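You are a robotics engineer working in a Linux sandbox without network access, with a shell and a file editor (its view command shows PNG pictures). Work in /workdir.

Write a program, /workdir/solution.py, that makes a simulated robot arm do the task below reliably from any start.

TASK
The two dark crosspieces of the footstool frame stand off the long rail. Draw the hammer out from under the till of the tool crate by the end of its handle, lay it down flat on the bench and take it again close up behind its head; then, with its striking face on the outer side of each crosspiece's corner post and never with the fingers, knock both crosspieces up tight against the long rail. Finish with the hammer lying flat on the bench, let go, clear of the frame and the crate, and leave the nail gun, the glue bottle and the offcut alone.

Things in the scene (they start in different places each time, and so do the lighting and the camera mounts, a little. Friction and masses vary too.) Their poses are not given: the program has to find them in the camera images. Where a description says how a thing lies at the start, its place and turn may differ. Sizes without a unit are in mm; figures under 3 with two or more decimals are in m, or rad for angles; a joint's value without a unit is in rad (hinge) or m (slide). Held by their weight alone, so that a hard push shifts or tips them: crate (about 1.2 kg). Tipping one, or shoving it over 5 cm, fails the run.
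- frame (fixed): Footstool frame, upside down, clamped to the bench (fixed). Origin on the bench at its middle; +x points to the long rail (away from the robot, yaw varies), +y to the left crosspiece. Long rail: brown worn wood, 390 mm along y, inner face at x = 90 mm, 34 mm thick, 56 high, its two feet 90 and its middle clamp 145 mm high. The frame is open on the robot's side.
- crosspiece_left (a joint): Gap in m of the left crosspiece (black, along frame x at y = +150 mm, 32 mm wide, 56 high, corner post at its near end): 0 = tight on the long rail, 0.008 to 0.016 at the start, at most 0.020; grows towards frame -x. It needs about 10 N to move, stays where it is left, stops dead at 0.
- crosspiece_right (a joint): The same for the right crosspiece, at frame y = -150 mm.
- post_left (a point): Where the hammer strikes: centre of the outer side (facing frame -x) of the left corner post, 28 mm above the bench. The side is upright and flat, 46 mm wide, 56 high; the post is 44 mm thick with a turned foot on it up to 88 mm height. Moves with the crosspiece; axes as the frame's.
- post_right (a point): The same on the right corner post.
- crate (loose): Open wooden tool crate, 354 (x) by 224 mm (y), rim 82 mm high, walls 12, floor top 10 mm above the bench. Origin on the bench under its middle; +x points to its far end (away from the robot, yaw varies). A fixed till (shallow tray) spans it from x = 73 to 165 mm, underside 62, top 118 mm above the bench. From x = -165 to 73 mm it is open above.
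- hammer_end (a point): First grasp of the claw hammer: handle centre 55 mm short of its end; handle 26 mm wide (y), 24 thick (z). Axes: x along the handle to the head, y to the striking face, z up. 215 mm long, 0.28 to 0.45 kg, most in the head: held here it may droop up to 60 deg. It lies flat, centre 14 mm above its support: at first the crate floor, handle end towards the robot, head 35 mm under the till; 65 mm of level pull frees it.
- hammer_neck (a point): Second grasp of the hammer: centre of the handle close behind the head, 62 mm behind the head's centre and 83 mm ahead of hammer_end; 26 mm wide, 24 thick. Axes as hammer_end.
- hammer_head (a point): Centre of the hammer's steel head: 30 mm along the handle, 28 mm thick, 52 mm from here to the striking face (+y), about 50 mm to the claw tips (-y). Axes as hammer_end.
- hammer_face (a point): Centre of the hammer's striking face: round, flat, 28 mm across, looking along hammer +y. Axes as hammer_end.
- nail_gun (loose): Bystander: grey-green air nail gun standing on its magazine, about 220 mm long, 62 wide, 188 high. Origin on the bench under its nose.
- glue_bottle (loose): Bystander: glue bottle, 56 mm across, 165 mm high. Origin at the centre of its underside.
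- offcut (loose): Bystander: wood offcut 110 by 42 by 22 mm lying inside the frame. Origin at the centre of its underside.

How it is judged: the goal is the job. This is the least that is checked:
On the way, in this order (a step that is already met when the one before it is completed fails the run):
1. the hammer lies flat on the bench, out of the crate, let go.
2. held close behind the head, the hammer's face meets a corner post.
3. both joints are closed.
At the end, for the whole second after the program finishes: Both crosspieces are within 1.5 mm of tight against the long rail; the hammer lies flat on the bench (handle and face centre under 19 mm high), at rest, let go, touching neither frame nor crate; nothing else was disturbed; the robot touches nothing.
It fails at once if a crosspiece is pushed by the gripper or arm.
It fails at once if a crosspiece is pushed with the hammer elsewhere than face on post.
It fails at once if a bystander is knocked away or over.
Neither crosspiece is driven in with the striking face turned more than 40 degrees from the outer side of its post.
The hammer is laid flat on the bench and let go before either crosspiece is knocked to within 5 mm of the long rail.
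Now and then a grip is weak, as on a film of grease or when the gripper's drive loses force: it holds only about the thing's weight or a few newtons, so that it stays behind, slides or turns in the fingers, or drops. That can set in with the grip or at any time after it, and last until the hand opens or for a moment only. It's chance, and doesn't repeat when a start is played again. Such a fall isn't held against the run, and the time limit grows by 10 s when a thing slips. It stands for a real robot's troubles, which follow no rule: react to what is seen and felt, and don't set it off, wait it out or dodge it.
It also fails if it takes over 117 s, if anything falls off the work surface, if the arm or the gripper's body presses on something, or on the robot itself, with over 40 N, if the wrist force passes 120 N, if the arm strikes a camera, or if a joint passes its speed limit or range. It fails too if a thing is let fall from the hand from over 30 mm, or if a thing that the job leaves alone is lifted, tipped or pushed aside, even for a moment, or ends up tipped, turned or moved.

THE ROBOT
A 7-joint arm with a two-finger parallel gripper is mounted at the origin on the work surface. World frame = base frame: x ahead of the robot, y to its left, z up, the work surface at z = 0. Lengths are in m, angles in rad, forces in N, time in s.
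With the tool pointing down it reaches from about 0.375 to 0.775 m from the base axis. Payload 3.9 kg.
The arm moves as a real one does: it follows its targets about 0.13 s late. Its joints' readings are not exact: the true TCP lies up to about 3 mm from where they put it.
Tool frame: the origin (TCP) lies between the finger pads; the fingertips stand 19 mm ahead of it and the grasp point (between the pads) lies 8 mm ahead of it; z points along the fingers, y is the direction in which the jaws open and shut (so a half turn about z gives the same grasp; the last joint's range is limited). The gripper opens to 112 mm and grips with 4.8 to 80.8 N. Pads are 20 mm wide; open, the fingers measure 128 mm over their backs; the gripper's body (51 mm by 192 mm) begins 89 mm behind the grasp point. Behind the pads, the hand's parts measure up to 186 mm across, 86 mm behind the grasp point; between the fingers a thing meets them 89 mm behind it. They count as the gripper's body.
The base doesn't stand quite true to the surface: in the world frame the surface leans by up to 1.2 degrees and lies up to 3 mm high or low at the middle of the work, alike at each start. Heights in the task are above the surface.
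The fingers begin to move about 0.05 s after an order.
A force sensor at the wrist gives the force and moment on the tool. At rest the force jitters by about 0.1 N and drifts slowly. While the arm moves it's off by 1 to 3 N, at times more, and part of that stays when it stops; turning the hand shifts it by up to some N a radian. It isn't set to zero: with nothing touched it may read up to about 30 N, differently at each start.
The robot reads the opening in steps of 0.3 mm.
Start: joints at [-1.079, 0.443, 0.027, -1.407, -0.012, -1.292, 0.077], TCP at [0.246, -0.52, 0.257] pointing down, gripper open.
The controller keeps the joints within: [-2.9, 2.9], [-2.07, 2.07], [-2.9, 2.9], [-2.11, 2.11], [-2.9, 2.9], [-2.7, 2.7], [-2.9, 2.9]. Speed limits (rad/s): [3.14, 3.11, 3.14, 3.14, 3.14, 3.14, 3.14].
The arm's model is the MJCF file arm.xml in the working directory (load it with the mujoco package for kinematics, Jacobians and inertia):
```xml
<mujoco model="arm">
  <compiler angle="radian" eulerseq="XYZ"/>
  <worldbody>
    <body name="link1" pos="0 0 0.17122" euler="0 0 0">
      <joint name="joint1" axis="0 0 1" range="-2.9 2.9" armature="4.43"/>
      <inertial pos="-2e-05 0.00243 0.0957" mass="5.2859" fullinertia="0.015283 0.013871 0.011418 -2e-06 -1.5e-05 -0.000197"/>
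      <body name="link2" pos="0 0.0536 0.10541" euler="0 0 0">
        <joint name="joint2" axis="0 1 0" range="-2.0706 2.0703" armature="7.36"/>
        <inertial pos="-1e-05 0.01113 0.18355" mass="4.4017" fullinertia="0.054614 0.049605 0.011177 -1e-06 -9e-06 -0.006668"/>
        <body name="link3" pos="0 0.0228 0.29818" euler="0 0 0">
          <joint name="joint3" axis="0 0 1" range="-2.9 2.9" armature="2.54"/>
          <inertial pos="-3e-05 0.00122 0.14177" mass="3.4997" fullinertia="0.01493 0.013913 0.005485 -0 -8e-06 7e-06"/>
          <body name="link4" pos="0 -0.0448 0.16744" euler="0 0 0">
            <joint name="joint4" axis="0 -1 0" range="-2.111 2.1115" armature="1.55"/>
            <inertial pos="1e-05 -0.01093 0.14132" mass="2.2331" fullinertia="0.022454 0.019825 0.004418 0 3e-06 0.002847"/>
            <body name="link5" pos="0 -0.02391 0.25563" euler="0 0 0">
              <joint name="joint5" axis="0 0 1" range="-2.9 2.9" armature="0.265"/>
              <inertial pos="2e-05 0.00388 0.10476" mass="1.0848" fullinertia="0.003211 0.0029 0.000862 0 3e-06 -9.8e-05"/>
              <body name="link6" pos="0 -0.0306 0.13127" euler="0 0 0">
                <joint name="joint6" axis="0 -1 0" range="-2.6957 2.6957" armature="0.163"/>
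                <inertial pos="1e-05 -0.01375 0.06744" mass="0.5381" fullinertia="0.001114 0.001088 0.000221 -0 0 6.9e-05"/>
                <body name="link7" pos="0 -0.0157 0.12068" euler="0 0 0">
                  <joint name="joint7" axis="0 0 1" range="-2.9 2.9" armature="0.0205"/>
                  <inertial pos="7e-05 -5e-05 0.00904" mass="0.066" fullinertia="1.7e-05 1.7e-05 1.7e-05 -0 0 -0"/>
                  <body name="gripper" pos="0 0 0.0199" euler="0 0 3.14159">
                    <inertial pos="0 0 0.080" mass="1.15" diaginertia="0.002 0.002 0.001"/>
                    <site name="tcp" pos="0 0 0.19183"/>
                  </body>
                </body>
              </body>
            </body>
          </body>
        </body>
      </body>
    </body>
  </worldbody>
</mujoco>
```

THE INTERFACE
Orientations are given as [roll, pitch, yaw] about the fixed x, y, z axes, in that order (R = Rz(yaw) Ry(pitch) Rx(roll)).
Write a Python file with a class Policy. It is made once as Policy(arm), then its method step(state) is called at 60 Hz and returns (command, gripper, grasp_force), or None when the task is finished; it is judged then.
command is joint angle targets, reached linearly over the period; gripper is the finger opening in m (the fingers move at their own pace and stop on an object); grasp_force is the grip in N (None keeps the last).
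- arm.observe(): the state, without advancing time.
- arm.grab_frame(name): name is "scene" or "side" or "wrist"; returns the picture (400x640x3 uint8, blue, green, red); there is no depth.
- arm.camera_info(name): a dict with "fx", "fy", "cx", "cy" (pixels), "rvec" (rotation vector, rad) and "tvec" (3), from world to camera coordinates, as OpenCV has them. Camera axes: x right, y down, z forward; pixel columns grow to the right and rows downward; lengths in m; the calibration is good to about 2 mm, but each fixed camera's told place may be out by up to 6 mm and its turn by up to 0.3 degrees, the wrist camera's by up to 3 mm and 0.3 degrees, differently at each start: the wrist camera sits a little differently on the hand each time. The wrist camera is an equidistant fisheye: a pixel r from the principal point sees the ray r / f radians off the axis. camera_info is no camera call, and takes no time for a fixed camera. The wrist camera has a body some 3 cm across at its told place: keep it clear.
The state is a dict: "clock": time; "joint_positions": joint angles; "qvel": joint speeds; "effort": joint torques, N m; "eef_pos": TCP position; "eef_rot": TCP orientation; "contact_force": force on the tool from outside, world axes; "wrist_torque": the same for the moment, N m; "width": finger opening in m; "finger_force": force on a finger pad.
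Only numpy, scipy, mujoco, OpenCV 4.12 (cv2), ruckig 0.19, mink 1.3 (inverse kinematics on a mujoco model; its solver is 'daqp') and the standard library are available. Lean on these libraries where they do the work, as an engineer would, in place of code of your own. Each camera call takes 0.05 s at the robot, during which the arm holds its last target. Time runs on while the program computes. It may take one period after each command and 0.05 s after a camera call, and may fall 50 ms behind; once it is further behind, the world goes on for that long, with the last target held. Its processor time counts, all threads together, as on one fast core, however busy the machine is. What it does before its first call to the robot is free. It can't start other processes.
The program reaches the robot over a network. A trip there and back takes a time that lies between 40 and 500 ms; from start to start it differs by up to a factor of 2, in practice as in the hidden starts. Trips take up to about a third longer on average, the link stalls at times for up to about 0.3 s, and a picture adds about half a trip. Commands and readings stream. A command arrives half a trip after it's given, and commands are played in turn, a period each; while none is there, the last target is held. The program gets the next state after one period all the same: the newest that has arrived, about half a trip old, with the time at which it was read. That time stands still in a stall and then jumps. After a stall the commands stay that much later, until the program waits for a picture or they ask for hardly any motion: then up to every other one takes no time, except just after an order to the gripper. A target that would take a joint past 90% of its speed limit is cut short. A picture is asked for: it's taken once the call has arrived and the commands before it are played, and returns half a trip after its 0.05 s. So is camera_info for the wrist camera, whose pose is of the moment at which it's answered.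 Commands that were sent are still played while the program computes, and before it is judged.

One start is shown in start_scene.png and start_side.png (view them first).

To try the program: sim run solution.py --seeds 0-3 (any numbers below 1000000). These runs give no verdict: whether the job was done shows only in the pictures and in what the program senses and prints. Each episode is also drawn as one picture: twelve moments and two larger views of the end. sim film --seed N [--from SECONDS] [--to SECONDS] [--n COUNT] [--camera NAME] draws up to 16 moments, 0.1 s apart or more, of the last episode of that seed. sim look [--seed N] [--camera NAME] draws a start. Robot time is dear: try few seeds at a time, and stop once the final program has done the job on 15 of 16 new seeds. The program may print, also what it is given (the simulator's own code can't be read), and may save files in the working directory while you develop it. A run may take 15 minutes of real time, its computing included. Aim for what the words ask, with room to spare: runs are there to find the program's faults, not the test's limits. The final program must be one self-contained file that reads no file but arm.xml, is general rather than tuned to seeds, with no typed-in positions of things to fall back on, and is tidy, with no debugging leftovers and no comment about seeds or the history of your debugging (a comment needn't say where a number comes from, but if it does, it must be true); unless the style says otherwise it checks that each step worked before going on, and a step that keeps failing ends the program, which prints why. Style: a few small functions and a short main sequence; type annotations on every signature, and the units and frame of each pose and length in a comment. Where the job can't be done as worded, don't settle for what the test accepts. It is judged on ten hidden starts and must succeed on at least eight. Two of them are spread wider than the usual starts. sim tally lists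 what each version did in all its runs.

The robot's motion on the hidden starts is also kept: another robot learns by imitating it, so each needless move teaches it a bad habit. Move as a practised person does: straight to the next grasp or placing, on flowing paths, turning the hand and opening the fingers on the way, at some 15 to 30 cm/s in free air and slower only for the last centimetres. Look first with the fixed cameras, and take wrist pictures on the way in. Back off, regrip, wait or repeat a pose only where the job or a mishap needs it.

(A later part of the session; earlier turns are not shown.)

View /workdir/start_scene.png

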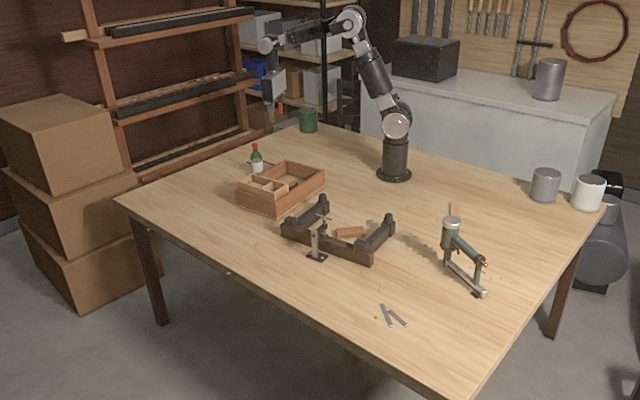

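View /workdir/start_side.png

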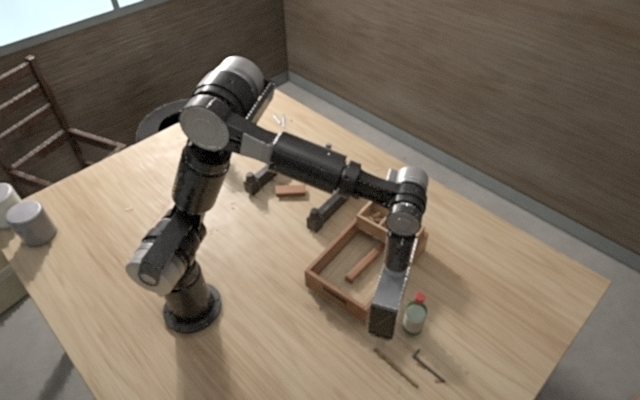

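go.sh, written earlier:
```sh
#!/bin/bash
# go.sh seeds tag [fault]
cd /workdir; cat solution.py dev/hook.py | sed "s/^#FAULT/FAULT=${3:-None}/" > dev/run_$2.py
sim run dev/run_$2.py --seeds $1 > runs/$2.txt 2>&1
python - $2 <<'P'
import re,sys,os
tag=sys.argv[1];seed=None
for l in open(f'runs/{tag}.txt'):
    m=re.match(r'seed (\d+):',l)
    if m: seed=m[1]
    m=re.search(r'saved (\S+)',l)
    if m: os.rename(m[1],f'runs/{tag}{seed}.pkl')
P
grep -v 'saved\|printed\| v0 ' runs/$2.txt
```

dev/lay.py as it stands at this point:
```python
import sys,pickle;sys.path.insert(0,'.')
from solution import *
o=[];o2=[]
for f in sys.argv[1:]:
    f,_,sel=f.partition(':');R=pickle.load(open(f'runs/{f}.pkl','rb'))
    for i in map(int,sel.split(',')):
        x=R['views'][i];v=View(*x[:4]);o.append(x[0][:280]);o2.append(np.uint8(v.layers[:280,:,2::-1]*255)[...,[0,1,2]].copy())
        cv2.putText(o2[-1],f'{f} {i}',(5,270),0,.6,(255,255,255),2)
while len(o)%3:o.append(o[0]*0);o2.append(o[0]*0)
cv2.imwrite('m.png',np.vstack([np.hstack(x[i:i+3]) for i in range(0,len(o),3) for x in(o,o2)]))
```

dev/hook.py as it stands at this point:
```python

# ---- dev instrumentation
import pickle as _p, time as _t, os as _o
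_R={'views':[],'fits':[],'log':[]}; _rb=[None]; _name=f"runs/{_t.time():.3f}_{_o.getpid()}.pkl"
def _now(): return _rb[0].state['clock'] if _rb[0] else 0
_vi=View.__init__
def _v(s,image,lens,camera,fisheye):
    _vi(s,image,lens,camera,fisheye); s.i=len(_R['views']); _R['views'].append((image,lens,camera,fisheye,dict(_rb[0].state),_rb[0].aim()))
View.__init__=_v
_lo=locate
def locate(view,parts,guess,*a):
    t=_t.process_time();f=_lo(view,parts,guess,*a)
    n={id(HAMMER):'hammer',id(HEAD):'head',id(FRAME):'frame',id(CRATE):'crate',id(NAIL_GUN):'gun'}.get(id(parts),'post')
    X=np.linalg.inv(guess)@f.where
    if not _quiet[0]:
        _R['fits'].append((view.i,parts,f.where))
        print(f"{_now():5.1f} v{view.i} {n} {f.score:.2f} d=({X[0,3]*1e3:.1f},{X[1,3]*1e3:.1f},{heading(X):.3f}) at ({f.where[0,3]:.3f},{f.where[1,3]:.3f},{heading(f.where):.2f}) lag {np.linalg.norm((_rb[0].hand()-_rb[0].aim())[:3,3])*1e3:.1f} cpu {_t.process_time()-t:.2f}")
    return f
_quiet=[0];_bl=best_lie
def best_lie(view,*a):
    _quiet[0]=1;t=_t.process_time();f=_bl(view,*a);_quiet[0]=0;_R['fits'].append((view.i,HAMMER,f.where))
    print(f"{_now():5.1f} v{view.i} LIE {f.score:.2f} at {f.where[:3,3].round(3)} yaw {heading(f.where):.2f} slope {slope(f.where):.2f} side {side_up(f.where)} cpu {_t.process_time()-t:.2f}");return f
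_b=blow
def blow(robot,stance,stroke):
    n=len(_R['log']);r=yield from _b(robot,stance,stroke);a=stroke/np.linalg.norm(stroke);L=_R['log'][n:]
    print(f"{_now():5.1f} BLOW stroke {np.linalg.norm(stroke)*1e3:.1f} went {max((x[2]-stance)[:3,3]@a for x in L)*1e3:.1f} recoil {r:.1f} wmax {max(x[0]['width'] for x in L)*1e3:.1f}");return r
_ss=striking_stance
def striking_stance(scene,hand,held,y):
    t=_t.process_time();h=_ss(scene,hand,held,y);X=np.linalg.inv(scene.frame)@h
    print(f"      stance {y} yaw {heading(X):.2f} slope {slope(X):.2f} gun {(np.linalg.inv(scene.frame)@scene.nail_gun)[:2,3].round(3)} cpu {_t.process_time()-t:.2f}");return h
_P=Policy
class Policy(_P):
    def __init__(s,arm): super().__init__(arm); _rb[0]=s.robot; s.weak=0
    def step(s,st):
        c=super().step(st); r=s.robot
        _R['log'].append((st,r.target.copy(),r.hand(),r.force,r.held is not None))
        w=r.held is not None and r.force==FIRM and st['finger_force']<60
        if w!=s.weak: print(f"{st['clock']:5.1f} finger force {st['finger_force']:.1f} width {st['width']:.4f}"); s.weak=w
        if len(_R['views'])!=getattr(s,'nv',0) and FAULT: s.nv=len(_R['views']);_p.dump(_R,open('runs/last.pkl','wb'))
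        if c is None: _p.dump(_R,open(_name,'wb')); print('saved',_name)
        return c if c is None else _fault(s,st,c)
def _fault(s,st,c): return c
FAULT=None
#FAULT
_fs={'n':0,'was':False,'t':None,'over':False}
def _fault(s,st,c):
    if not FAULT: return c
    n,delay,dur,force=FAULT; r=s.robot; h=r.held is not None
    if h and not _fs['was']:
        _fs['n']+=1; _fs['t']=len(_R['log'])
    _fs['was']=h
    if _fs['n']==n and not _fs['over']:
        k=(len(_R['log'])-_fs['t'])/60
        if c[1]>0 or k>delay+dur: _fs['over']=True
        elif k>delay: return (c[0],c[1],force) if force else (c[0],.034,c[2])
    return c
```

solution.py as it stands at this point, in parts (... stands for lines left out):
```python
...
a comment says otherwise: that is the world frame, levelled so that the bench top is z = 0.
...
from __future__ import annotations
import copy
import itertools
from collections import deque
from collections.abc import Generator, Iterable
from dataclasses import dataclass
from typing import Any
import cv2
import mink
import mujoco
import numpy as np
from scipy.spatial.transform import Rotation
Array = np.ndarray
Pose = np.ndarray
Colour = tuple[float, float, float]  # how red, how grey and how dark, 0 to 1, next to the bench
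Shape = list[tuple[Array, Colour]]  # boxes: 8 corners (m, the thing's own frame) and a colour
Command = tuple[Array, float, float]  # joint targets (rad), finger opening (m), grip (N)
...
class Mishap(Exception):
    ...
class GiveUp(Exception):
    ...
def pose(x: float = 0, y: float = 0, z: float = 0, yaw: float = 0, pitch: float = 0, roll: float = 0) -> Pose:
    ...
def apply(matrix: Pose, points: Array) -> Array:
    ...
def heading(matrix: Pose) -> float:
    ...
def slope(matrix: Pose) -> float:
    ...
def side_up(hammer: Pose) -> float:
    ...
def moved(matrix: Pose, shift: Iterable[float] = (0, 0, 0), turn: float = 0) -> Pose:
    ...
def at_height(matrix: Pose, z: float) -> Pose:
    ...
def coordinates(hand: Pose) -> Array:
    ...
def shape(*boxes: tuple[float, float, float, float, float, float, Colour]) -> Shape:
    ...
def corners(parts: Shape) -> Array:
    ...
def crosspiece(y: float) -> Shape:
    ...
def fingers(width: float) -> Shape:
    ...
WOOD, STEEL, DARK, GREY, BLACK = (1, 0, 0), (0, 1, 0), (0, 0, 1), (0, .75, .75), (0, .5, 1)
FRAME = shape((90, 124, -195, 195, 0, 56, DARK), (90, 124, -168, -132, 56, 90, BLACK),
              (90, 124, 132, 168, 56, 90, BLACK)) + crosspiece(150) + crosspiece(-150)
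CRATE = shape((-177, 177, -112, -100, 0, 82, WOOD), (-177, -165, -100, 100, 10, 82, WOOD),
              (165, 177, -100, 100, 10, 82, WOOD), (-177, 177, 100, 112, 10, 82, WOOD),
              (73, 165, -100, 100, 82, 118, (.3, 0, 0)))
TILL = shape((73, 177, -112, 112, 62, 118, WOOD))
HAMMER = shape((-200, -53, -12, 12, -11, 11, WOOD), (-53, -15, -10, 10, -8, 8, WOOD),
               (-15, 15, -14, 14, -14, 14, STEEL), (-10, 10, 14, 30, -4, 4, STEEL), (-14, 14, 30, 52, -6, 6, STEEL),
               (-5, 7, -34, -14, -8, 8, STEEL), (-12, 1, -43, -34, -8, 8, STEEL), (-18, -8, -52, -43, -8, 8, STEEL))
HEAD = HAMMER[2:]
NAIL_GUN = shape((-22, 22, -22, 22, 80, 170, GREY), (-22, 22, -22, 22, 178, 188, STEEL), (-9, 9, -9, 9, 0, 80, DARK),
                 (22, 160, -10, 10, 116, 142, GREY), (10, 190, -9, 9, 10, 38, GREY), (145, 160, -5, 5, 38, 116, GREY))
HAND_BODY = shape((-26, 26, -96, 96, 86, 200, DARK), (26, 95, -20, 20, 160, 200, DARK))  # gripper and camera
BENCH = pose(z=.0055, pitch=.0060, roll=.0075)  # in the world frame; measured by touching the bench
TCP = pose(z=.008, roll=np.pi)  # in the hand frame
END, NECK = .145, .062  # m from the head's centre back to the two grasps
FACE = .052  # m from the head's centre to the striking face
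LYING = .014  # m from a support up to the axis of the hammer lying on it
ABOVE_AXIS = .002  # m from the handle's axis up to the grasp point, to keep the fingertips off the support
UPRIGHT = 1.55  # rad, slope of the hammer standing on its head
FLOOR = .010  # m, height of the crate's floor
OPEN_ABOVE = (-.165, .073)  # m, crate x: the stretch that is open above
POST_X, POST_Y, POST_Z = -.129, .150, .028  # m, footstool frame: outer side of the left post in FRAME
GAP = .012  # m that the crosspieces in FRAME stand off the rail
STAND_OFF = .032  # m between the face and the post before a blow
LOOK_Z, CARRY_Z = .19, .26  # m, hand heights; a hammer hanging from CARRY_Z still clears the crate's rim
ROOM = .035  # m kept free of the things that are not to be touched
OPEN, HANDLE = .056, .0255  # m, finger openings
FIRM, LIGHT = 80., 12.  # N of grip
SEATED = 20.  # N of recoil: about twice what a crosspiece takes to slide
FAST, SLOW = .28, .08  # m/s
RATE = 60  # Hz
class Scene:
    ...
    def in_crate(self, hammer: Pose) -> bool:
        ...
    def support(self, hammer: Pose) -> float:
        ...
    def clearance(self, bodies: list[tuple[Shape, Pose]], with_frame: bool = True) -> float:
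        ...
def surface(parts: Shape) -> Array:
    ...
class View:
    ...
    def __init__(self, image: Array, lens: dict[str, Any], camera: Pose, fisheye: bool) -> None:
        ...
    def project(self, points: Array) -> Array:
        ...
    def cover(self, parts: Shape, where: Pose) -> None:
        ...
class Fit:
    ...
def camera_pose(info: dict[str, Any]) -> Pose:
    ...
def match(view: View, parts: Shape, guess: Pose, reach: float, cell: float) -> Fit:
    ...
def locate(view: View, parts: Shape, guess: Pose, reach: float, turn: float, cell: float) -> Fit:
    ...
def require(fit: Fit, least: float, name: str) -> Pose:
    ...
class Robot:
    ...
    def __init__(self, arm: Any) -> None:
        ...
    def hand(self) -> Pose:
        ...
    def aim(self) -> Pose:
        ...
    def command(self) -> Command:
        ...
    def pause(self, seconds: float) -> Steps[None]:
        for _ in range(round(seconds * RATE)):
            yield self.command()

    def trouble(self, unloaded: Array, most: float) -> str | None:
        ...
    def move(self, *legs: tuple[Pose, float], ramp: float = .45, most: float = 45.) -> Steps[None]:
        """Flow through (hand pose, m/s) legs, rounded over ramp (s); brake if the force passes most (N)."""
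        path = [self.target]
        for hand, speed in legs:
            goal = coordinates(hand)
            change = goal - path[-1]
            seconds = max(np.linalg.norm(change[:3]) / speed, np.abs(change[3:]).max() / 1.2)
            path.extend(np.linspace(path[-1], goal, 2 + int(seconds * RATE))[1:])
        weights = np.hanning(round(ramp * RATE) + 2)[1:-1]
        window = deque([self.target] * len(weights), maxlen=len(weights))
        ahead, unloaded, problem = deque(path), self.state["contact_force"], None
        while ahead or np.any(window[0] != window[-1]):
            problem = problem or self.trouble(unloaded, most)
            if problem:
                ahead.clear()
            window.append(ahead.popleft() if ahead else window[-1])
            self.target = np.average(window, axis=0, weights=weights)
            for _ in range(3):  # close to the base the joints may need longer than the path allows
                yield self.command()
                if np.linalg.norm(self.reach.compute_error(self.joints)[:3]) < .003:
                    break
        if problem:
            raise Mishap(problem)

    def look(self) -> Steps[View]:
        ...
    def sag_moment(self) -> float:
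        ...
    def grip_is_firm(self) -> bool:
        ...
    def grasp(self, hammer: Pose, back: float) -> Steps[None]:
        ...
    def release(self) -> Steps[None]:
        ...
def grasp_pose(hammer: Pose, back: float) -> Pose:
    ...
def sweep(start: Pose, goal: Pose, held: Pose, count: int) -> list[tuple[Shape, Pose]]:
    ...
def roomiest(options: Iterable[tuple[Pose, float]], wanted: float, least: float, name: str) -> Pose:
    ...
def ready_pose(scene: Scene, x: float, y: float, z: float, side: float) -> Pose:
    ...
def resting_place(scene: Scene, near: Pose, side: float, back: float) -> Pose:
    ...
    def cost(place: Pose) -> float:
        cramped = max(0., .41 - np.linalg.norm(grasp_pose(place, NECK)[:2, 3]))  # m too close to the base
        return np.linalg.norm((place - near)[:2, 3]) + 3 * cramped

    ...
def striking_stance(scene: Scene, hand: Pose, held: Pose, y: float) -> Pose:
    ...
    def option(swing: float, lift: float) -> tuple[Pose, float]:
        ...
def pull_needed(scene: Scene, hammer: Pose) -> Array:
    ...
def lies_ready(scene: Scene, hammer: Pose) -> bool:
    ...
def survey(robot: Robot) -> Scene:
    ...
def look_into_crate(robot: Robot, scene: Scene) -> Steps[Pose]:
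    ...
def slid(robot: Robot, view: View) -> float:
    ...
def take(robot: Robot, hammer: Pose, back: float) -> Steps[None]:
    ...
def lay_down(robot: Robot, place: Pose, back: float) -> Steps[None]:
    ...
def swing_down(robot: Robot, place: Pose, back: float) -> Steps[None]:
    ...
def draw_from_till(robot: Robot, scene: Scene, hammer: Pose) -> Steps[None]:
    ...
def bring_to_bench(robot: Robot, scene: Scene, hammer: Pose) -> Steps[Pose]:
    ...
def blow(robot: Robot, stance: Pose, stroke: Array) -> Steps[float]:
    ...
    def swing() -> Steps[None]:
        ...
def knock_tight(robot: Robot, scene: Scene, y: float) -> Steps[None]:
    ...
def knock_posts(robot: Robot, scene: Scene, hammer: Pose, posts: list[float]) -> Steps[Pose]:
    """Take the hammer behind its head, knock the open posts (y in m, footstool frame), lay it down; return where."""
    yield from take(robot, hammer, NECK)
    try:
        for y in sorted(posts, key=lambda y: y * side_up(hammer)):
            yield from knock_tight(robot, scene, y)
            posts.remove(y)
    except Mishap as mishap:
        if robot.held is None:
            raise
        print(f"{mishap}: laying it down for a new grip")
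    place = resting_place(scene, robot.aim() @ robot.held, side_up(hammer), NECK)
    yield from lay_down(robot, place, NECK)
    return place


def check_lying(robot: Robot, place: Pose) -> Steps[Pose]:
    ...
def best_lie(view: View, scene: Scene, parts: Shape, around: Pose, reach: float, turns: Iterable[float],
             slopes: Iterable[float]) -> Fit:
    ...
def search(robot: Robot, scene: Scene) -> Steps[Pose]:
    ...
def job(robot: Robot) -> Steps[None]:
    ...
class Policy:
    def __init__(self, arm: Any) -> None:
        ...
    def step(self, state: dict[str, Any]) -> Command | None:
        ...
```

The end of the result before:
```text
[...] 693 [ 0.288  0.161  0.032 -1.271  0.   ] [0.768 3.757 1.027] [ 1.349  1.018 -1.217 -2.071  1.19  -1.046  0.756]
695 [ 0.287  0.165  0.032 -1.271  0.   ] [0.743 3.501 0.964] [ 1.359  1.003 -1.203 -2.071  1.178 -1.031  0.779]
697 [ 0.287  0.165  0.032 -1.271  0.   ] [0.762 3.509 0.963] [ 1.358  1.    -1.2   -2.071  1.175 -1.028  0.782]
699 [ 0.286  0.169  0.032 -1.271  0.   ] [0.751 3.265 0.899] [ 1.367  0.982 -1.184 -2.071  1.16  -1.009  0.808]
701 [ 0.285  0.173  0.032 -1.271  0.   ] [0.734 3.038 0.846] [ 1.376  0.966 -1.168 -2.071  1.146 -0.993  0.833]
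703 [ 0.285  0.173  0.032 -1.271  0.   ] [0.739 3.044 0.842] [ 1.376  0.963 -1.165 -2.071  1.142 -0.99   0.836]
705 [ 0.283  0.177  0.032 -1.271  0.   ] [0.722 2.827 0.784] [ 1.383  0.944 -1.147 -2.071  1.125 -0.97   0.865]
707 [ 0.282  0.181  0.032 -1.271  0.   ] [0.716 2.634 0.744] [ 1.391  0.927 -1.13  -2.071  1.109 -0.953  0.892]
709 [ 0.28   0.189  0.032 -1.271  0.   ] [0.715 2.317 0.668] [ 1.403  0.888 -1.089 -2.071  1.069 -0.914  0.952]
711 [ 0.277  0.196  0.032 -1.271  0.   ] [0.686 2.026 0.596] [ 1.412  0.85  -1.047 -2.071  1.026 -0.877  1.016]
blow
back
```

```bash
cd /workdir; python - <<'E'
s=open('solution.py').read()
def rep(a,b):
    global s
    assert s.count(a)==1,a
    s=s.replace(a,b)
rep("""            for _ in range(3):  # close to the base the joints may need longer than the path allows
                yield self.command()
                if np.linalg.norm(self.reach.compute_error(self.joints)[:3]) < .003:
                    break
""","            yield self.command()\n")
rep("""        cramped = max(0., .41 - np.linalg.norm(grasp_pose(place, NECK)[:2, 3]))  # m too close to the base
        return np.linalg.norm((place - near)[:2, 3]) + 3 * cramped
""","""        radius = min(np.linalg.norm(grasp_pose(place, b)[:2, 3]) for b in (back, NECK))  # m from the base's axis
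        return np.linalg.norm((place - near)[:2, 3]) + 2 * max(0., .41 - radius) + 20 * max(0., .36 - radius)
""")
open('solution.py','w').write(s)
E
python dev/kin.py | tail -12 | cut -c1-110; dev/go.sh 100-103 g
```

```text
  r 0.339 slope -0.0  r 0.427 slope -0.00.55 0.05 0 err mm/deg [2.5 0.2] end [0. 0.] v 2.30 q [ 0.79  0.49  0.
  r 0.339 slope -0.0  r 0.420 slope 0.60.55 0.05 0 err mm/deg [4.4 0.3] end [0.2 0. ] v 2.30 q [ 0.99  0.51 -0
  r 0.356 slope -0.0  r 0.356 slope -0.00.53 0.1 0.3 err mm/deg [10.   0.7] end [0.8 0.1] v 2.05 q [ 1.42  0.6
  r 0.356 slope -0.0  r 0.352 slope 0.60.53 0.1 0.3 err mm/deg [20.1  1.4] end [1.7 0.1] v 2.30 q [ 1.65  0.81
  r 0.323 slope -0.0  r 0.556 slope -0.00.54 0.1 -0.35 err mm/deg [7.  0.5] end [0. 0.] v 2.30 q [ 0.82  0.69 
  r 0.323 slope -0.0  r 0.545 slope 0.60.54 0.1 -0.35 err mm/deg [7.  0.5] end [0. 0.] v 2.30 q [ 0.86  0.64  
  r 0.319 slope -0.0  r 0.373 slope -0.00.52 0 0 err mm/deg [18.9  1.3] end [0.4 0. ] v 2.30 q [ 1.08  0.54 -0
  r 0.319 slope -0.0  r 0.366 slope 0.60.52 0 0 err mm/deg [25.6  1.8] end [0.7 0.1] v 2.30 q [ 1.3   0.62 -0.
  r 0.394 slope -0.0  r 0.658 slope -0.00.55 0.25 -0.3 err mm/deg [0.4 0. ] end [0. 0.] v 1.88 q [ 0.97  0.86 
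  r 0.394 slope -0.0  r 0.647 slope 0.60.55 0.25 -0.3 err mm/deg [0.4 0. ] end [0. 0.] v 1.67 q [ 1.01  0.8   
  r 0.596 slope -0.0  r 0.821 slope -0.00.78 0.25 -0.3 err mm/deg [7.4 0.5] end [0. 0.] v 2.30 q [ 0.74  1.32 
  r 0.596 slope -0.0  r 0.811 slope 0.60.78 0.25 -0.3 err mm/deg [0.1 0. ] end [0. 0.] v 1.66 q [ 0.76  1.15  
seed 100: ran (29.26 s, 0.47 s of it while the program computed)
  peaks (forces smoothed over 0.04 s; joint_speed as a share of its limit): {'wrist_N': 29.88, 'joint_speed': 0.49}
      3.1 v1 crate 0.71 d=(1.9,-5.0,-0.019) at (0.493,-0.285,0.06) lag 0.9 cpu 0.10
      3.1 v1 hammer 0.78 d=(2.7,-8.1,-0.050) at (0.604,-0.287,0.01) lag 0.9 cpu 0.15
      7.0 v2 head 0.56 d=(2.4,3.0,0.000) at (0.147,0.003,0.00) lag 1.1 cpu 0.02
     11.2 v3 head 0.55 d=(6.0,2.4,0.000) at (0.151,0.002,0.00) lag 1.5 cpu 0.02
     11.2 v3 frame 0.67 d=(-12.0,2.0,0.005) at (0.655,0.219,0.01) lag 1.5 cpu 0.14
     14.8 v4 hammer 0.67 d=(0.0,1.6,-0.008) at (0.436,0.142,-1.57) lag 0.0 cpu 0.07
     14.8 v4 hammer 0.56 d=(0.0,0.0,0.031) at (0.434,0.143,-1.60) lag 0.0 cpu 0.07
          stance -0.15 yaw -1.57 slope -0.00 gun [-0.095  0.272] cpu 0.01
     18.0 v5 head 0.55 d=(-1.6,0.0,0.000) at (0.060,0.000,0.00) lag 0.3 cpu 0.02
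     18.0 v5 post 0.62 d=(-0.4,0.0,0.000) at (0.655,0.069,0.01) lag 0.3 cpu 0.04
     19.5 BLOW stroke 62.6 went 49.2 recoil 27.4 wmax 25.5
          stance 0.15 yaw -1.45 slope 0.40 gun [-0.095  0.272] cpu 0.10
     21.9 v6 head 0.53 d=(-1.4,-1.0,0.000) at (0.061,-0.001,0.00) lag 0.4 cpu 0.02
     21.9 v6 post 0.68 d=(-1.4,-2.0,0.000) at (0.653,0.367,0.01) lag 0.4 cpu 0.04
     23.4 BLOW stroke 61.6 went 47.6 recoil 18.9 wmax 25.5
     25.0 BLOW stroke 68.6 went 48.4 recoil 28.9 wmax 25.5
     27.7 v7 hammer 0.69 d=(-2.7,0.0,0.000) at (0.403,0.370,-1.57) lag 0.3 cpu 0.08
     27.7 v7 hammer 0.60 d=(-1.1,0.0,0.008) at (0.403,0.368,-1.57) lag 0.3 cpu 0.08
    done: both crosspieces are tight and the hammer lies on the bench
seed 101: ran (27.01 s, 0.38 s of it while the program computed)
  peaks (forces smoothed over 0.04 s; joint_speed as a share of its limit): {'wrist_N': 20.49, 'joint_speed': 0.51}
      3.1 v1 crate 0.72 d=(-6.0,9.1,-0.019) at (0.500,-0.263,0.07) lag 0.8 cpu 0.10
      3.1 v1 hammer 0.57 d=(2.6,-11.6,0.019) at (0.611,-0.266,0.09) lag 0.8 cpu 0.14
      7.0 v2 head 0.57 d=(3.0,6.0,0.000) at (0.148,0.006,0.00) lag 1.3 cpu 0.01
     11.0 v3 head 0.51 d=(6.0,6.0,0.000) at (0.151,0.006,0.00) lag 2.9 cpu 0.02
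     11.0 v3 frame 0.71 d=(-3.8,-8.0,0.025) at (0.705,0.094,-0.11) lag 2.9 cpu 0.16
     14.5 v4 hammer 0.67 d=(1.4,3.4,0.039) at (0.480,0.041,-1.64) lag 0.4 cpu 0.09
     14.5 v4 hammer 0.60 d=(1.7,-2.4,0.008) at (0.479,0.041,-1.68) lag 0.4 cpu 0.10
          stance -0.15 yaw -1.57 slope -0.00 gun [-0.193  0.381] cpu 0.02
     17.7 v5 head 0.59 d=(-2.1,-0.6,0.000) at (0.060,-0.001,0.00) lag 0.4 cpu 0.02
     17.7 v5 post 0.71 d=(-5.4,1.9,0.000) at (0.684,-0.052,-0.11) lag 0.4 cpu 0.03
     19.1 BLOW stroke 58.0 went 46.2 recoil 20.2 wmax 25.5
          stance 0.15 yaw -1.33 slope -0.00 gun [-0.193  0.381] cpu 0.08
     21.4 v6 head 0.55 d=(-2.1,-1.6,0.000) at (0.060,-0.002,0.00) lag 0.3 cpu 0.02
     21.4 v6 post 0.69 d=(-5.4,0.4,0.000) at (0.716,0.244,-0.11) lag 0.3 cpu 0.03
     22.9 BLOW stroke 58.0 went 47.4 recoil 20.7 wmax 25.5
     25.5 v7 hammer 0.68 d=(-2.3,-0.0,0.008) at (0.471,0.272,-1.67) lag 0.4 cpu 0.09
     25.5 v7 hammer 0.59 d=(-3.4,0.0,0.000) at (0.472,0.273,-1.68) lag 0.4 cpu 0.08
    done: both crosspieces are tight and the hammer lies on the bench
seed 102: ran (26.89 s, 0.47 s of it while the program computed)
  peaks (forces smoothed over 0.04 s; joint_speed as a share of its limit): {'wrist_N': 29.08, 'joint_speed': 0.54}
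      3.4 v1 crate 0.59 d=(-17.0,-10.1,-0.019) at (0.596,-0.180,0.32) lag 0.7 cpu 0.14
      3.4 v1 hammer 0.67 d=(3.7,-5.4,-0.025) at (0.704,-0.151,0.29) lag 0.7 cpu 0.18
      7.2 v2 head 0.58 d=(-1.0,3.4,0.000) at (0.144,0.003,0.00) lag 0.7 cpu 0.02
     10.9 v3 head 0.52 d=(0.9,3.0,0.000) at (0.146,0.003,0.00) lag 1.6 cpu 0.02
     10.9 v3 frame 0.60 d=(-2.3,6.6,-0.005) at (0.641,0.188,0.16) lag 1.6 cpu 0.17
     14.4 v4 hammer 0.74 d=(-0.0,0.0,-0.000) at (0.435,0.078,-1.41) lag 1.5 cpu 0.10
     14.4 v4 hammer 0.64 d=(-0.0,0.0,0.000) at (0.435,0.078,-1.41) lag 1.5 cpu 0.09
          stance -0.15 yaw -1.57 slope -0.00 gun [0.001 0.3  ] cpu 0.01
     17.5 v5 head 0.58 d=(-3.0,0.0,0.000) at (0.059,0.000,0.00) lag 0.9 cpu 0.02
     17.5 v5 post 0.66 d=(3.6,-1.1,0.000) at (0.669,0.040,0.16) lag 0.9 cpu 0.04
     19.1 BLOW stroke 66.6 went 53.3 recoil 28.9 wmax 25.5
          stance 0.15 yaw -1.57 slope -0.00 gun [0.001 0.3  ] cpu 0.01
     21.5 v6 head 0.54 d=(-3.0,0.0,0.000) at (0.059,0.000,0.00) lag 1.7 cpu 0.02
     21.5 v6 post 0.59 d=(1.6,-0.6,0.000) at (0.618,0.336,0.16) lag 1.7 cpu 0.04
     22.9 BLOW stroke 64.6 went 53.1 recoil 23.6 wmax 25.5
     25.4 v7 hammer 0.75 d=(-2.6,0.0,-0.000) at (0.394,0.327,-1.41) lag 1.2 cpu 0.07
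     25.4 v7 hammer 0.62 d=(-3.7,1.4,0.023) at (0.392,0.328,-1.43) lag 1.2 cpu 0.07
    done: both crosspieces are tight and the hammer lies on the bench
seed 103: ran (26.86 s, 0.37 s of it while the program computed)
  peaks (forces smoothed over 0.04 s; joint_speed as a share of its limit): {'wrist_N': 29.29, 'joint_speed': 0.44}
      3.2 v1 crate 0.62 d=(-10.2,-0.9,-0.006) at (0.581,-0.277,-0.01) lag 0.9 cpu 0.14
      3.2 v1 hammer 0.70 d=(1.6,-5.5,0.025) at (0.690,-0.283,0.02) lag 0.9 cpu 0.18
      7.0 v2 head 0.54 d=(3.0,6.0,0.000) at (0.148,0.006,0.00) lag 0.6 cpu 0.02
     10.8 v3 head 0.53 d=(2.4,6.0,0.000) at (0.147,0.006,0.00) lag 1.5 cpu 0.02
     10.8 v3 frame 0.60 d=(-1.3,0.0,-0.025) at (0.628,0.185,0.29) lag 1.5 cpu 0.11
     14.2 v4 hammer 0.69 d=(1.6,0.0,0.008) at (0.439,0.047,-1.27) lag 1.4 cpu 0.10
     14.2 v4 hammer 0.61 d=(-0.1,1.1,0.008) at (0.437,0.049,-1.28) lag 1.4 cpu 0.10
          stance -0.15 yaw -1.57 slope -0.00 gun [0.015 0.31 ] cpu 0.01
     17.3 v5 head 0.58 d=(-1.4,-0.6,0.000) at (0.061,-0.001,0.00) lag 0.5 cpu 0.02
     17.3 v5 post 0.57 d=(5.6,1.4,0.000) at (0.676,0.044,0.29) lag 0.5 cpu 0.03
     19.0 BLOW stroke 68.0 went 54.4 recoil 24.0 wmax 25.5
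          stance 0.15 yaw -1.57 slope -0.00 gun [0.015 0.31 ] cpu 0.01
     21.4 v6 head 0.53 d=(-1.9,-0.6,0.000) at (0.060,-0.001,0.00) lag 0.3 cpu 0.02
     21.4 v6 post 0.53 d=(2.6,2.4,0.000) at (0.586,0.331,0.29) lag 0.3 cpu 0.03
     22.8 BLOW stroke 65.6 went 50.1 recoil 30.2 wmax 25.5
     25.3 v7 hammer 0.67 d=(-1.8,-3.5,-0.023) at (0.362,0.289,-1.30) lag 1.3 cpu 0.08
     25.3 v7 hammer 0.58 d=(-3.7,3.2,0.023) at (0.362,0.291,-1.30) lag 1.3 cpu 0.09
    done: both crosspieces are tight and the hammer lies on the bench
seed 100 drawn, picture: /workdir/pics/film_42_100.png
seed 101 drawn, picture: /workdir/pics/film_42_101.png
seed 102 drawn, picture: /workdir/pics/film_42_102.png
seed 103 drawn, picture: /workdir/pics/film_42_103.png
4 run
```

```bash
cd /workdir; cat > dev/fx.py <<'E'
import sys,glob,pickle;sys.path.insert(0,'.')
from solution import *
o=[]
for f in sys.argv[1:]:
    R=pickle.load(open(f'runs/{f}.pkl','rb'));L=R['log'];F=[T for i,p,T in R['fits'] if len(p)==15][-1];a=F[:3,0]
    for i,p,T in R['fits']:
        if len(p)==6 and i>0 and p[0][1]==(0,0,.7):
            t0=R['views'][i][4]['clock'];t1=R['views'][i+1][4]['clock'];S=[x for x in L if t0<=x[0]['clock']<t1]
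            X=np.array([(x[2]-S[2][2])[:3,3]@a for x in S])*1e3;Fo=np.array([(S[2][0]['contact_force']-x[0]['contact_force'])@a for x in S])
            im=np.full((250,320,3),255,np.uint8)
            for v in range(0,50,10): cv2.line(im,(0,230-5*v),(320,230-5*v),(220,)*3)
            for v in range(20,60,5): cv2.line(im,((v-20)*8,0),((v-20)*8,250),(220,)*3)
            cv2.polylines(im,[np.int32(np.c_[(X-20)*8,230-5*Fo])],False,(0,0,200),1,cv2.LINE_AA);cv2.putText(im,f'{f} v{i}',(5,15),0,.5,0);o.append(im)
while len(o)%4:o.append(o[0]*0)
cv2.imwrite('m.png',np.vstack([np.hstack(o[i:i+4]) for i in range(0,len(o),4)]))
E
python dev/fx.py g100 g101 g102 g103
```

View /workdir/m.png

View /workdir/pics/film_42_101.png

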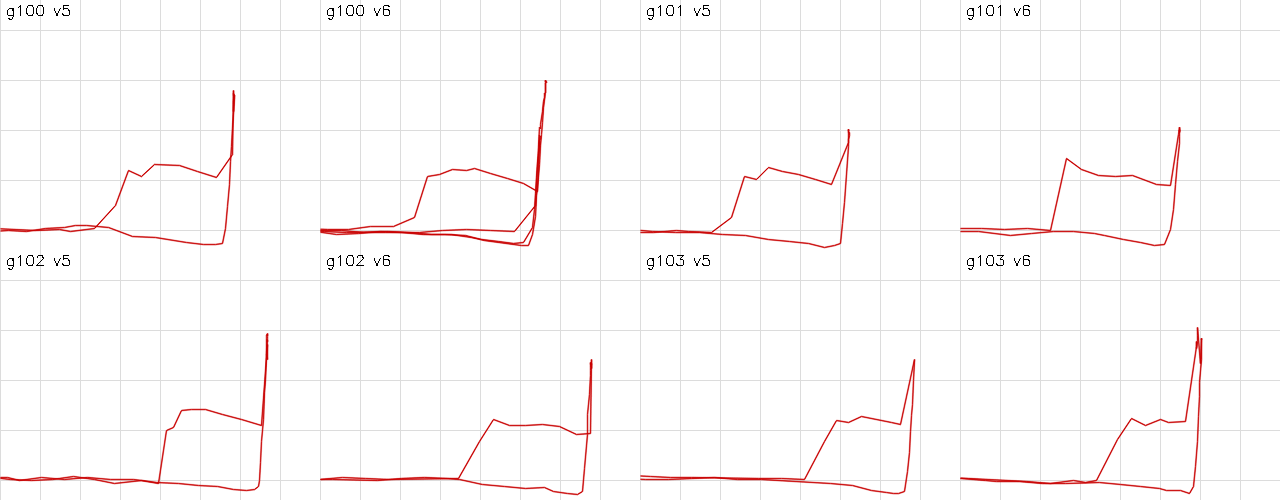

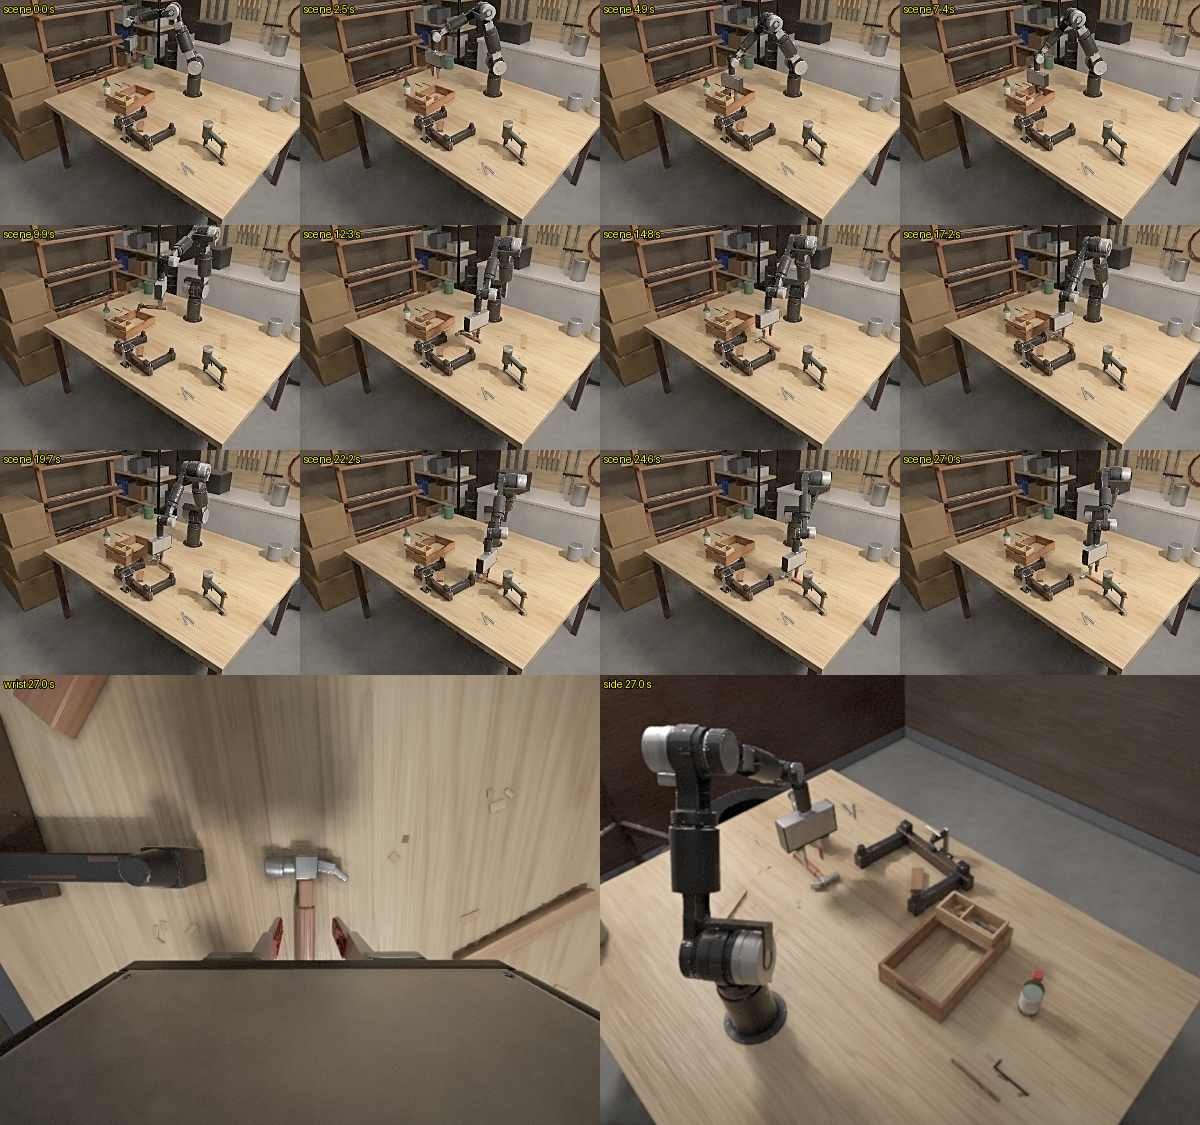

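```bash
cd /workdir; python - <<'E'
s=open('solution.py').read()
def rep(a,b):
    global s
    assert s.count(a)==1,a
    s=s.replace(a,b)
rep("""    place = resting_place(scene, robot.aim() @ robot.held, side_up(hammer), NECK)
""","""    near = robot.aim() @ robot.held if posts else hammer  # when done, back to where it is known to lie flat
    place = resting_place(scene, near, side_up(hammer), NECK)
""")
open('solution.py','w').write(s)
h=open('dev/hook.py').read()
h=h.replace("        if c is None: _p.dump","        if c is None: _R['end']=r.arm.grab_frame('scene')\n        if c is None: _p.dump")
open('dev/hook.py','w').write(h)
E
md5sum solution.py; dev/go.sh 200-207 h | grep -v ' hammer 0\| v1 \| post \| frame \|drawn'
```

```text
35d4170187f4fb24c1f7962827a857a8  solution.py
seed 200: ran (31.37 s, 0.48 s of it while the program computed)
  peaks (forces smoothed over 0.04 s; joint_speed as a share of its limit): {'wrist_N': 30.99, 'joint_speed': 0.51}
      8.0 v2 head 0.54 d=(2.9,1.4,0.000) at (0.148,0.001,0.00) lag 1.2 cpu 0.02
     12.0 v3 head 0.56 d=(3.9,1.4,0.000) at (0.149,0.001,0.00) lag 3.2 cpu 0.02
          stance -0.15 yaw -1.57 slope -0.00 gun [-0.114  0.401] cpu 0.01
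     19.5 v5 head 0.50 d=(-1.9,1.1,0.000) at (0.060,0.001,0.00) lag 0.3 cpu 0.02
     21.2 BLOW stroke 66.0 went 48.6 recoil 30.9 wmax 25.5
          stance 0.15 yaw -1.57 slope -0.00 gun [-0.114  0.401] cpu 0.01
     23.8 v6 head 0.47 d=(-0.9,0.6,0.000) at (0.061,0.001,0.00) lag 0.6 cpu 0.03
     25.4 BLOW stroke 62.0 went 47.7 recoil 30.9 wmax 25.5
    done: both crosspieces are tight and the hammer lies on the bench
seed 201: ran (28.07 s, 0.4 s of it while the program computed)
  peaks (forces smoothed over 0.04 s; joint_speed as a share of its limit): {'wrist_N': 27.83, 'joint_speed': 0.47}
      6.9 v2 head 0.53 d=(1.9,2.4,0.000) at (0.147,0.002,0.00) lag 0.8 cpu 0.02
     10.6 v3 head 0.55 d=(2.9,1.6,0.000) at (0.148,0.002,0.00) lag 1.9 cpu 0.02
          stance -0.15 yaw -1.57 slope -0.00 gun [-0.118  0.335] cpu 0.02
     17.4 v5 head 0.56 d=(-2.4,0.0,0.000) at (0.060,0.000,0.00) lag 1.7 cpu 0.02
     18.8 BLOW stroke 58.0 went 43.5 recoil 26.7 wmax 25.5
          stance 0.15 yaw -1.45 slope -0.00 gun [-0.118  0.335] cpu 0.04
     21.1 v6 head 0.55 d=(-1.4,1.0,0.000) at (0.061,0.001,0.00) lag 1.1 cpu 0.02
     22.6 BLOW stroke 58.0 went 43.3 recoil 28.0 wmax 25.5
    done: both crosspieces are tight and the hammer lies on the bench
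seed 202: ran (30.05 s, 0.48 s of it while the program computed)
  peaks (forces smoothed over 0.04 s; joint_speed as a share of its limit): {'wrist_N': 38.01, 'joint_speed': 0.57}
      7.6 v2 head 0.50 d=(5.0,3.0,0.000) at (0.150,0.003,0.00) lag 0.2 cpu 0.02
     11.4 v3 head 0.51 d=(5.0,3.0,0.000) at (0.150,0.003,0.00) lag 1.3 cpu 0.03
          stance -0.15 yaw -1.57 slope -0.00 gun [0.027 0.287] cpu 0.01
     18.5 v5 head 0.56 d=(-3.0,0.0,0.000) at (0.059,0.000,0.00) lag 0.4 cpu 0.02
     20.1 BLOW stroke 63.0 went 47.3 recoil 26.0 wmax 25.5
          stance 0.15 yaw -1.57 slope -0.00 gun [0.027 0.287] cpu 0.02
     22.6 v6 head 0.53 d=(-3.0,0.0,0.000) at (0.059,0.000,0.00) lag 0.5 cpu 0.02
     24.3 BLOW stroke 63.6 went 44.8 recoil 37.8 wmax 25.5
    done: both crosspieces are tight and the hammer lies on the bench
seed 203: ran (31.64 s, 0.41 s of it while the program computed)
  peaks (forces smoothed over 0.04 s; joint_speed as a share of its limit): {'wrist_N': 29.93, 'joint_speed': 0.52}
      8.2 v2 head 0.55 d=(-1.1,1.9,0.000) at (0.144,0.002,0.00) lag 0.6 cpu 0.02
     12.1 v3 head 0.55 d=(-1.0,1.6,0.000) at (0.144,0.002,0.00) lag 1.9 cpu 0.02
          stance -0.15 yaw -1.57 slope -0.00 gun [-0.153  0.369] cpu 0.02
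     19.7 v5 head 0.64 d=(-0.9,0.0,0.000) at (0.061,0.000,0.00) lag 1.5 cpu 0.02
     21.4 BLOW stroke 58.6 went 44.8 recoil 26.3 wmax 25.5
          stance 0.15 yaw -1.33 slope -0.00 gun [-0.153  0.369] cpu 0.07
     24.0 v6 head 0.64 d=(-1.9,0.0,0.000) at (0.060,0.000,0.00) lag 0.4 cpu 0.03
     25.6 BLOW stroke 61.6 went 46.9 recoil 29.8 wmax 25.5
    done: both crosspieces are tight and the hammer lies on the bench
seed 204: ran (34.98 s, 0.47 s of it while the program computed)
  peaks (forces smoothed over 0.04 s; joint_speed as a share of its limit): {'wrist_N': 29.97, 'joint_speed': 0.49}
      7.6 v2 head 0.55 d=(1.4,4.4,0.000) at (0.146,0.004,0.00) lag 1.0 cpu 0.02
     11.5 v3 head 0.57 d=(6.0,3.9,0.000) at (0.151,0.004,0.00) lag 2.3 cpu 0.03
          stance -0.15 yaw -1.57 slope -0.00 gun [-0.098  0.324] cpu 0.01
     18.7 v5 head 0.55 d=(-0.6,0.0,0.000) at (0.061,0.000,0.00) lag 0.2 cpu 0.02
     20.3 BLOW stroke 60.0 went 48.0 recoil 22.8 wmax 25.5
          stance 0.15 yaw -1.57 slope -0.00 gun [-0.098  0.324] cpu 0.02
     20.7 finger force 45.4 width 0.0258
     22.7 v6 head 0.42 d=(0.9,1.6,0.000) at (0.063,0.002,0.00) lag 0.8 cpu 0.02
    the hammer has shifted in the fingers: laying it down for a new grip
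     23.3 finger force 33.8 width 0.0258
          stance 0.15 yaw -1.57 slope -0.00 gun [-0.098  0.324] cpu 0.02
     28.6 v8 head 0.50 d=(-2.1,-0.4,0.000) at (0.060,-0.000,0.00) lag 0.7 cpu 0.02
     30.2 BLOW stroke 60.0 went 46.5 recoil 30.0 wmax 25.8
    done: both crosspieces are tight and the hammer lies on the bench
seed 205: ran (28.32 s, 0.42 s of it while the program computed)
  peaks (forces smoothed over 0.04 s; joint_speed as a share of its limit): {'wrist_N': 33.69, 'joint_speed': 0.45}
      7.1 v2 head 0.50 d=(4.6,3.0,0.000) at (0.150,0.003,0.00) lag 0.7 cpu 0.02
     10.8 v3 head 0.50 d=(5.4,3.0,0.000) at (0.150,0.003,0.00) lag 2.1 cpu 0.02
          stance -0.15 yaw -1.57 slope -0.00 gun [-0.108  0.315] cpu 0.01
     17.5 v5 head 0.60 d=(-1.6,1.4,0.000) at (0.060,0.001,0.00) lag 1.4 cpu 0.02
     18.9 BLOW stroke 59.0 went 45.8 recoil 24.3 wmax 25.5
          stance 0.15 yaw -1.57 slope -0.00 gun [-0.108  0.315] cpu 0.01
     21.3 v6 head 0.59 d=(-1.6,1.4,0.000) at (0.060,0.001,0.00) lag 1.1 cpu 0.02
     22.8 BLOW stroke 63.0 went 46.9 recoil 33.6 wmax 25.5
    done: both crosspieces are tight and the hammer lies on the bench
seed 206: ran (28.22 s, 0.39 s of it while the program computed)
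  peaks (forces smoothed over 0.04 s; joint_speed as a share of its limit): {'wrist_N': 27.28, 'joint_speed': 0.47}
      6.9 v2 head 0.57 d=(-0.6,2.4,0.000) at (0.144,0.002,0.00) lag 0.7 cpu 0.02
     10.7 v3 head 0.53 d=(3.0,1.6,0.000) at (0.148,0.002,0.00) lag 1.7 cpu 0.03
          stance -0.15 yaw -1.57 slope -0.00 gun [-0.05   0.356] cpu 0.02
     17.5 v5 head 0.61 d=(-0.9,0.0,0.000) at (0.061,0.000,0.00) lag 1.6 cpu 0.02
     18.9 BLOW stroke 59.1 went 46.5 recoil 24.3 wmax 25.5
          stance 0.15 yaw -1.57 slope -0.00 gun [-0.05   0.356] cpu 0.01
     21.3 v6 head 0.54 d=(-2.1,0.0,0.000) at (0.060,0.000,0.00) lag 0.9 cpu 0.02
     22.8 BLOW stroke 61.4 went 47.5 recoil 27.5 wmax 25.5
    done: both crosspieces are tight and the hammer lies on the bench
seed 207: ran (30.41 s, 0.33 s of it while the program computed)
  peaks (forces smoothed over 0.04 s; joint_speed as a share of its limit): {'wrist_N': 33.06, 'joint_speed': 0.49}
      6.7 finger force 60.0 width 0.0255
      6.9 finger force 80.1 width 0.0255
      7.6 v2 head 0.45 d=(-0.6,3.0,0.000) at (0.144,0.003,0.00) lag 1.1 cpu 0.03
     11.3 v3 head 0.38 d=(-4.3,0.1,0.000) at (0.141,0.000,0.00) lag 1.6 cpu 0.02
          stance -0.15 yaw -1.57 slope -0.00 gun [-0.125  0.782] cpu 0.01
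     16.7 finger force 60.0 width 0.0255
     17.5 finger force 80.0 width 0.0255
     18.3 v5 head 0.53 d=(-8.1,0.9,0.000) at (0.054,0.001,0.00) lag 1.0 cpu 0.02
     20.2 BLOW stroke 61.4 went 44.9 recoil 28.4 wmax 25.2
          stance 0.15 yaw -1.57 slope -0.00 gun [-0.125  0.782] cpu 0.01
     22.8 v6 head 0.45 d=(-9.5,-0.1,0.000) at (0.053,-0.000,0.00) lag 0.8 cpu 0.02
     24.7 BLOW stroke 59.0 went 43.8 recoil 33.0 wmax 25.2
    done: both crosspieces are tight and the hammer lies on the bench
8 run
```

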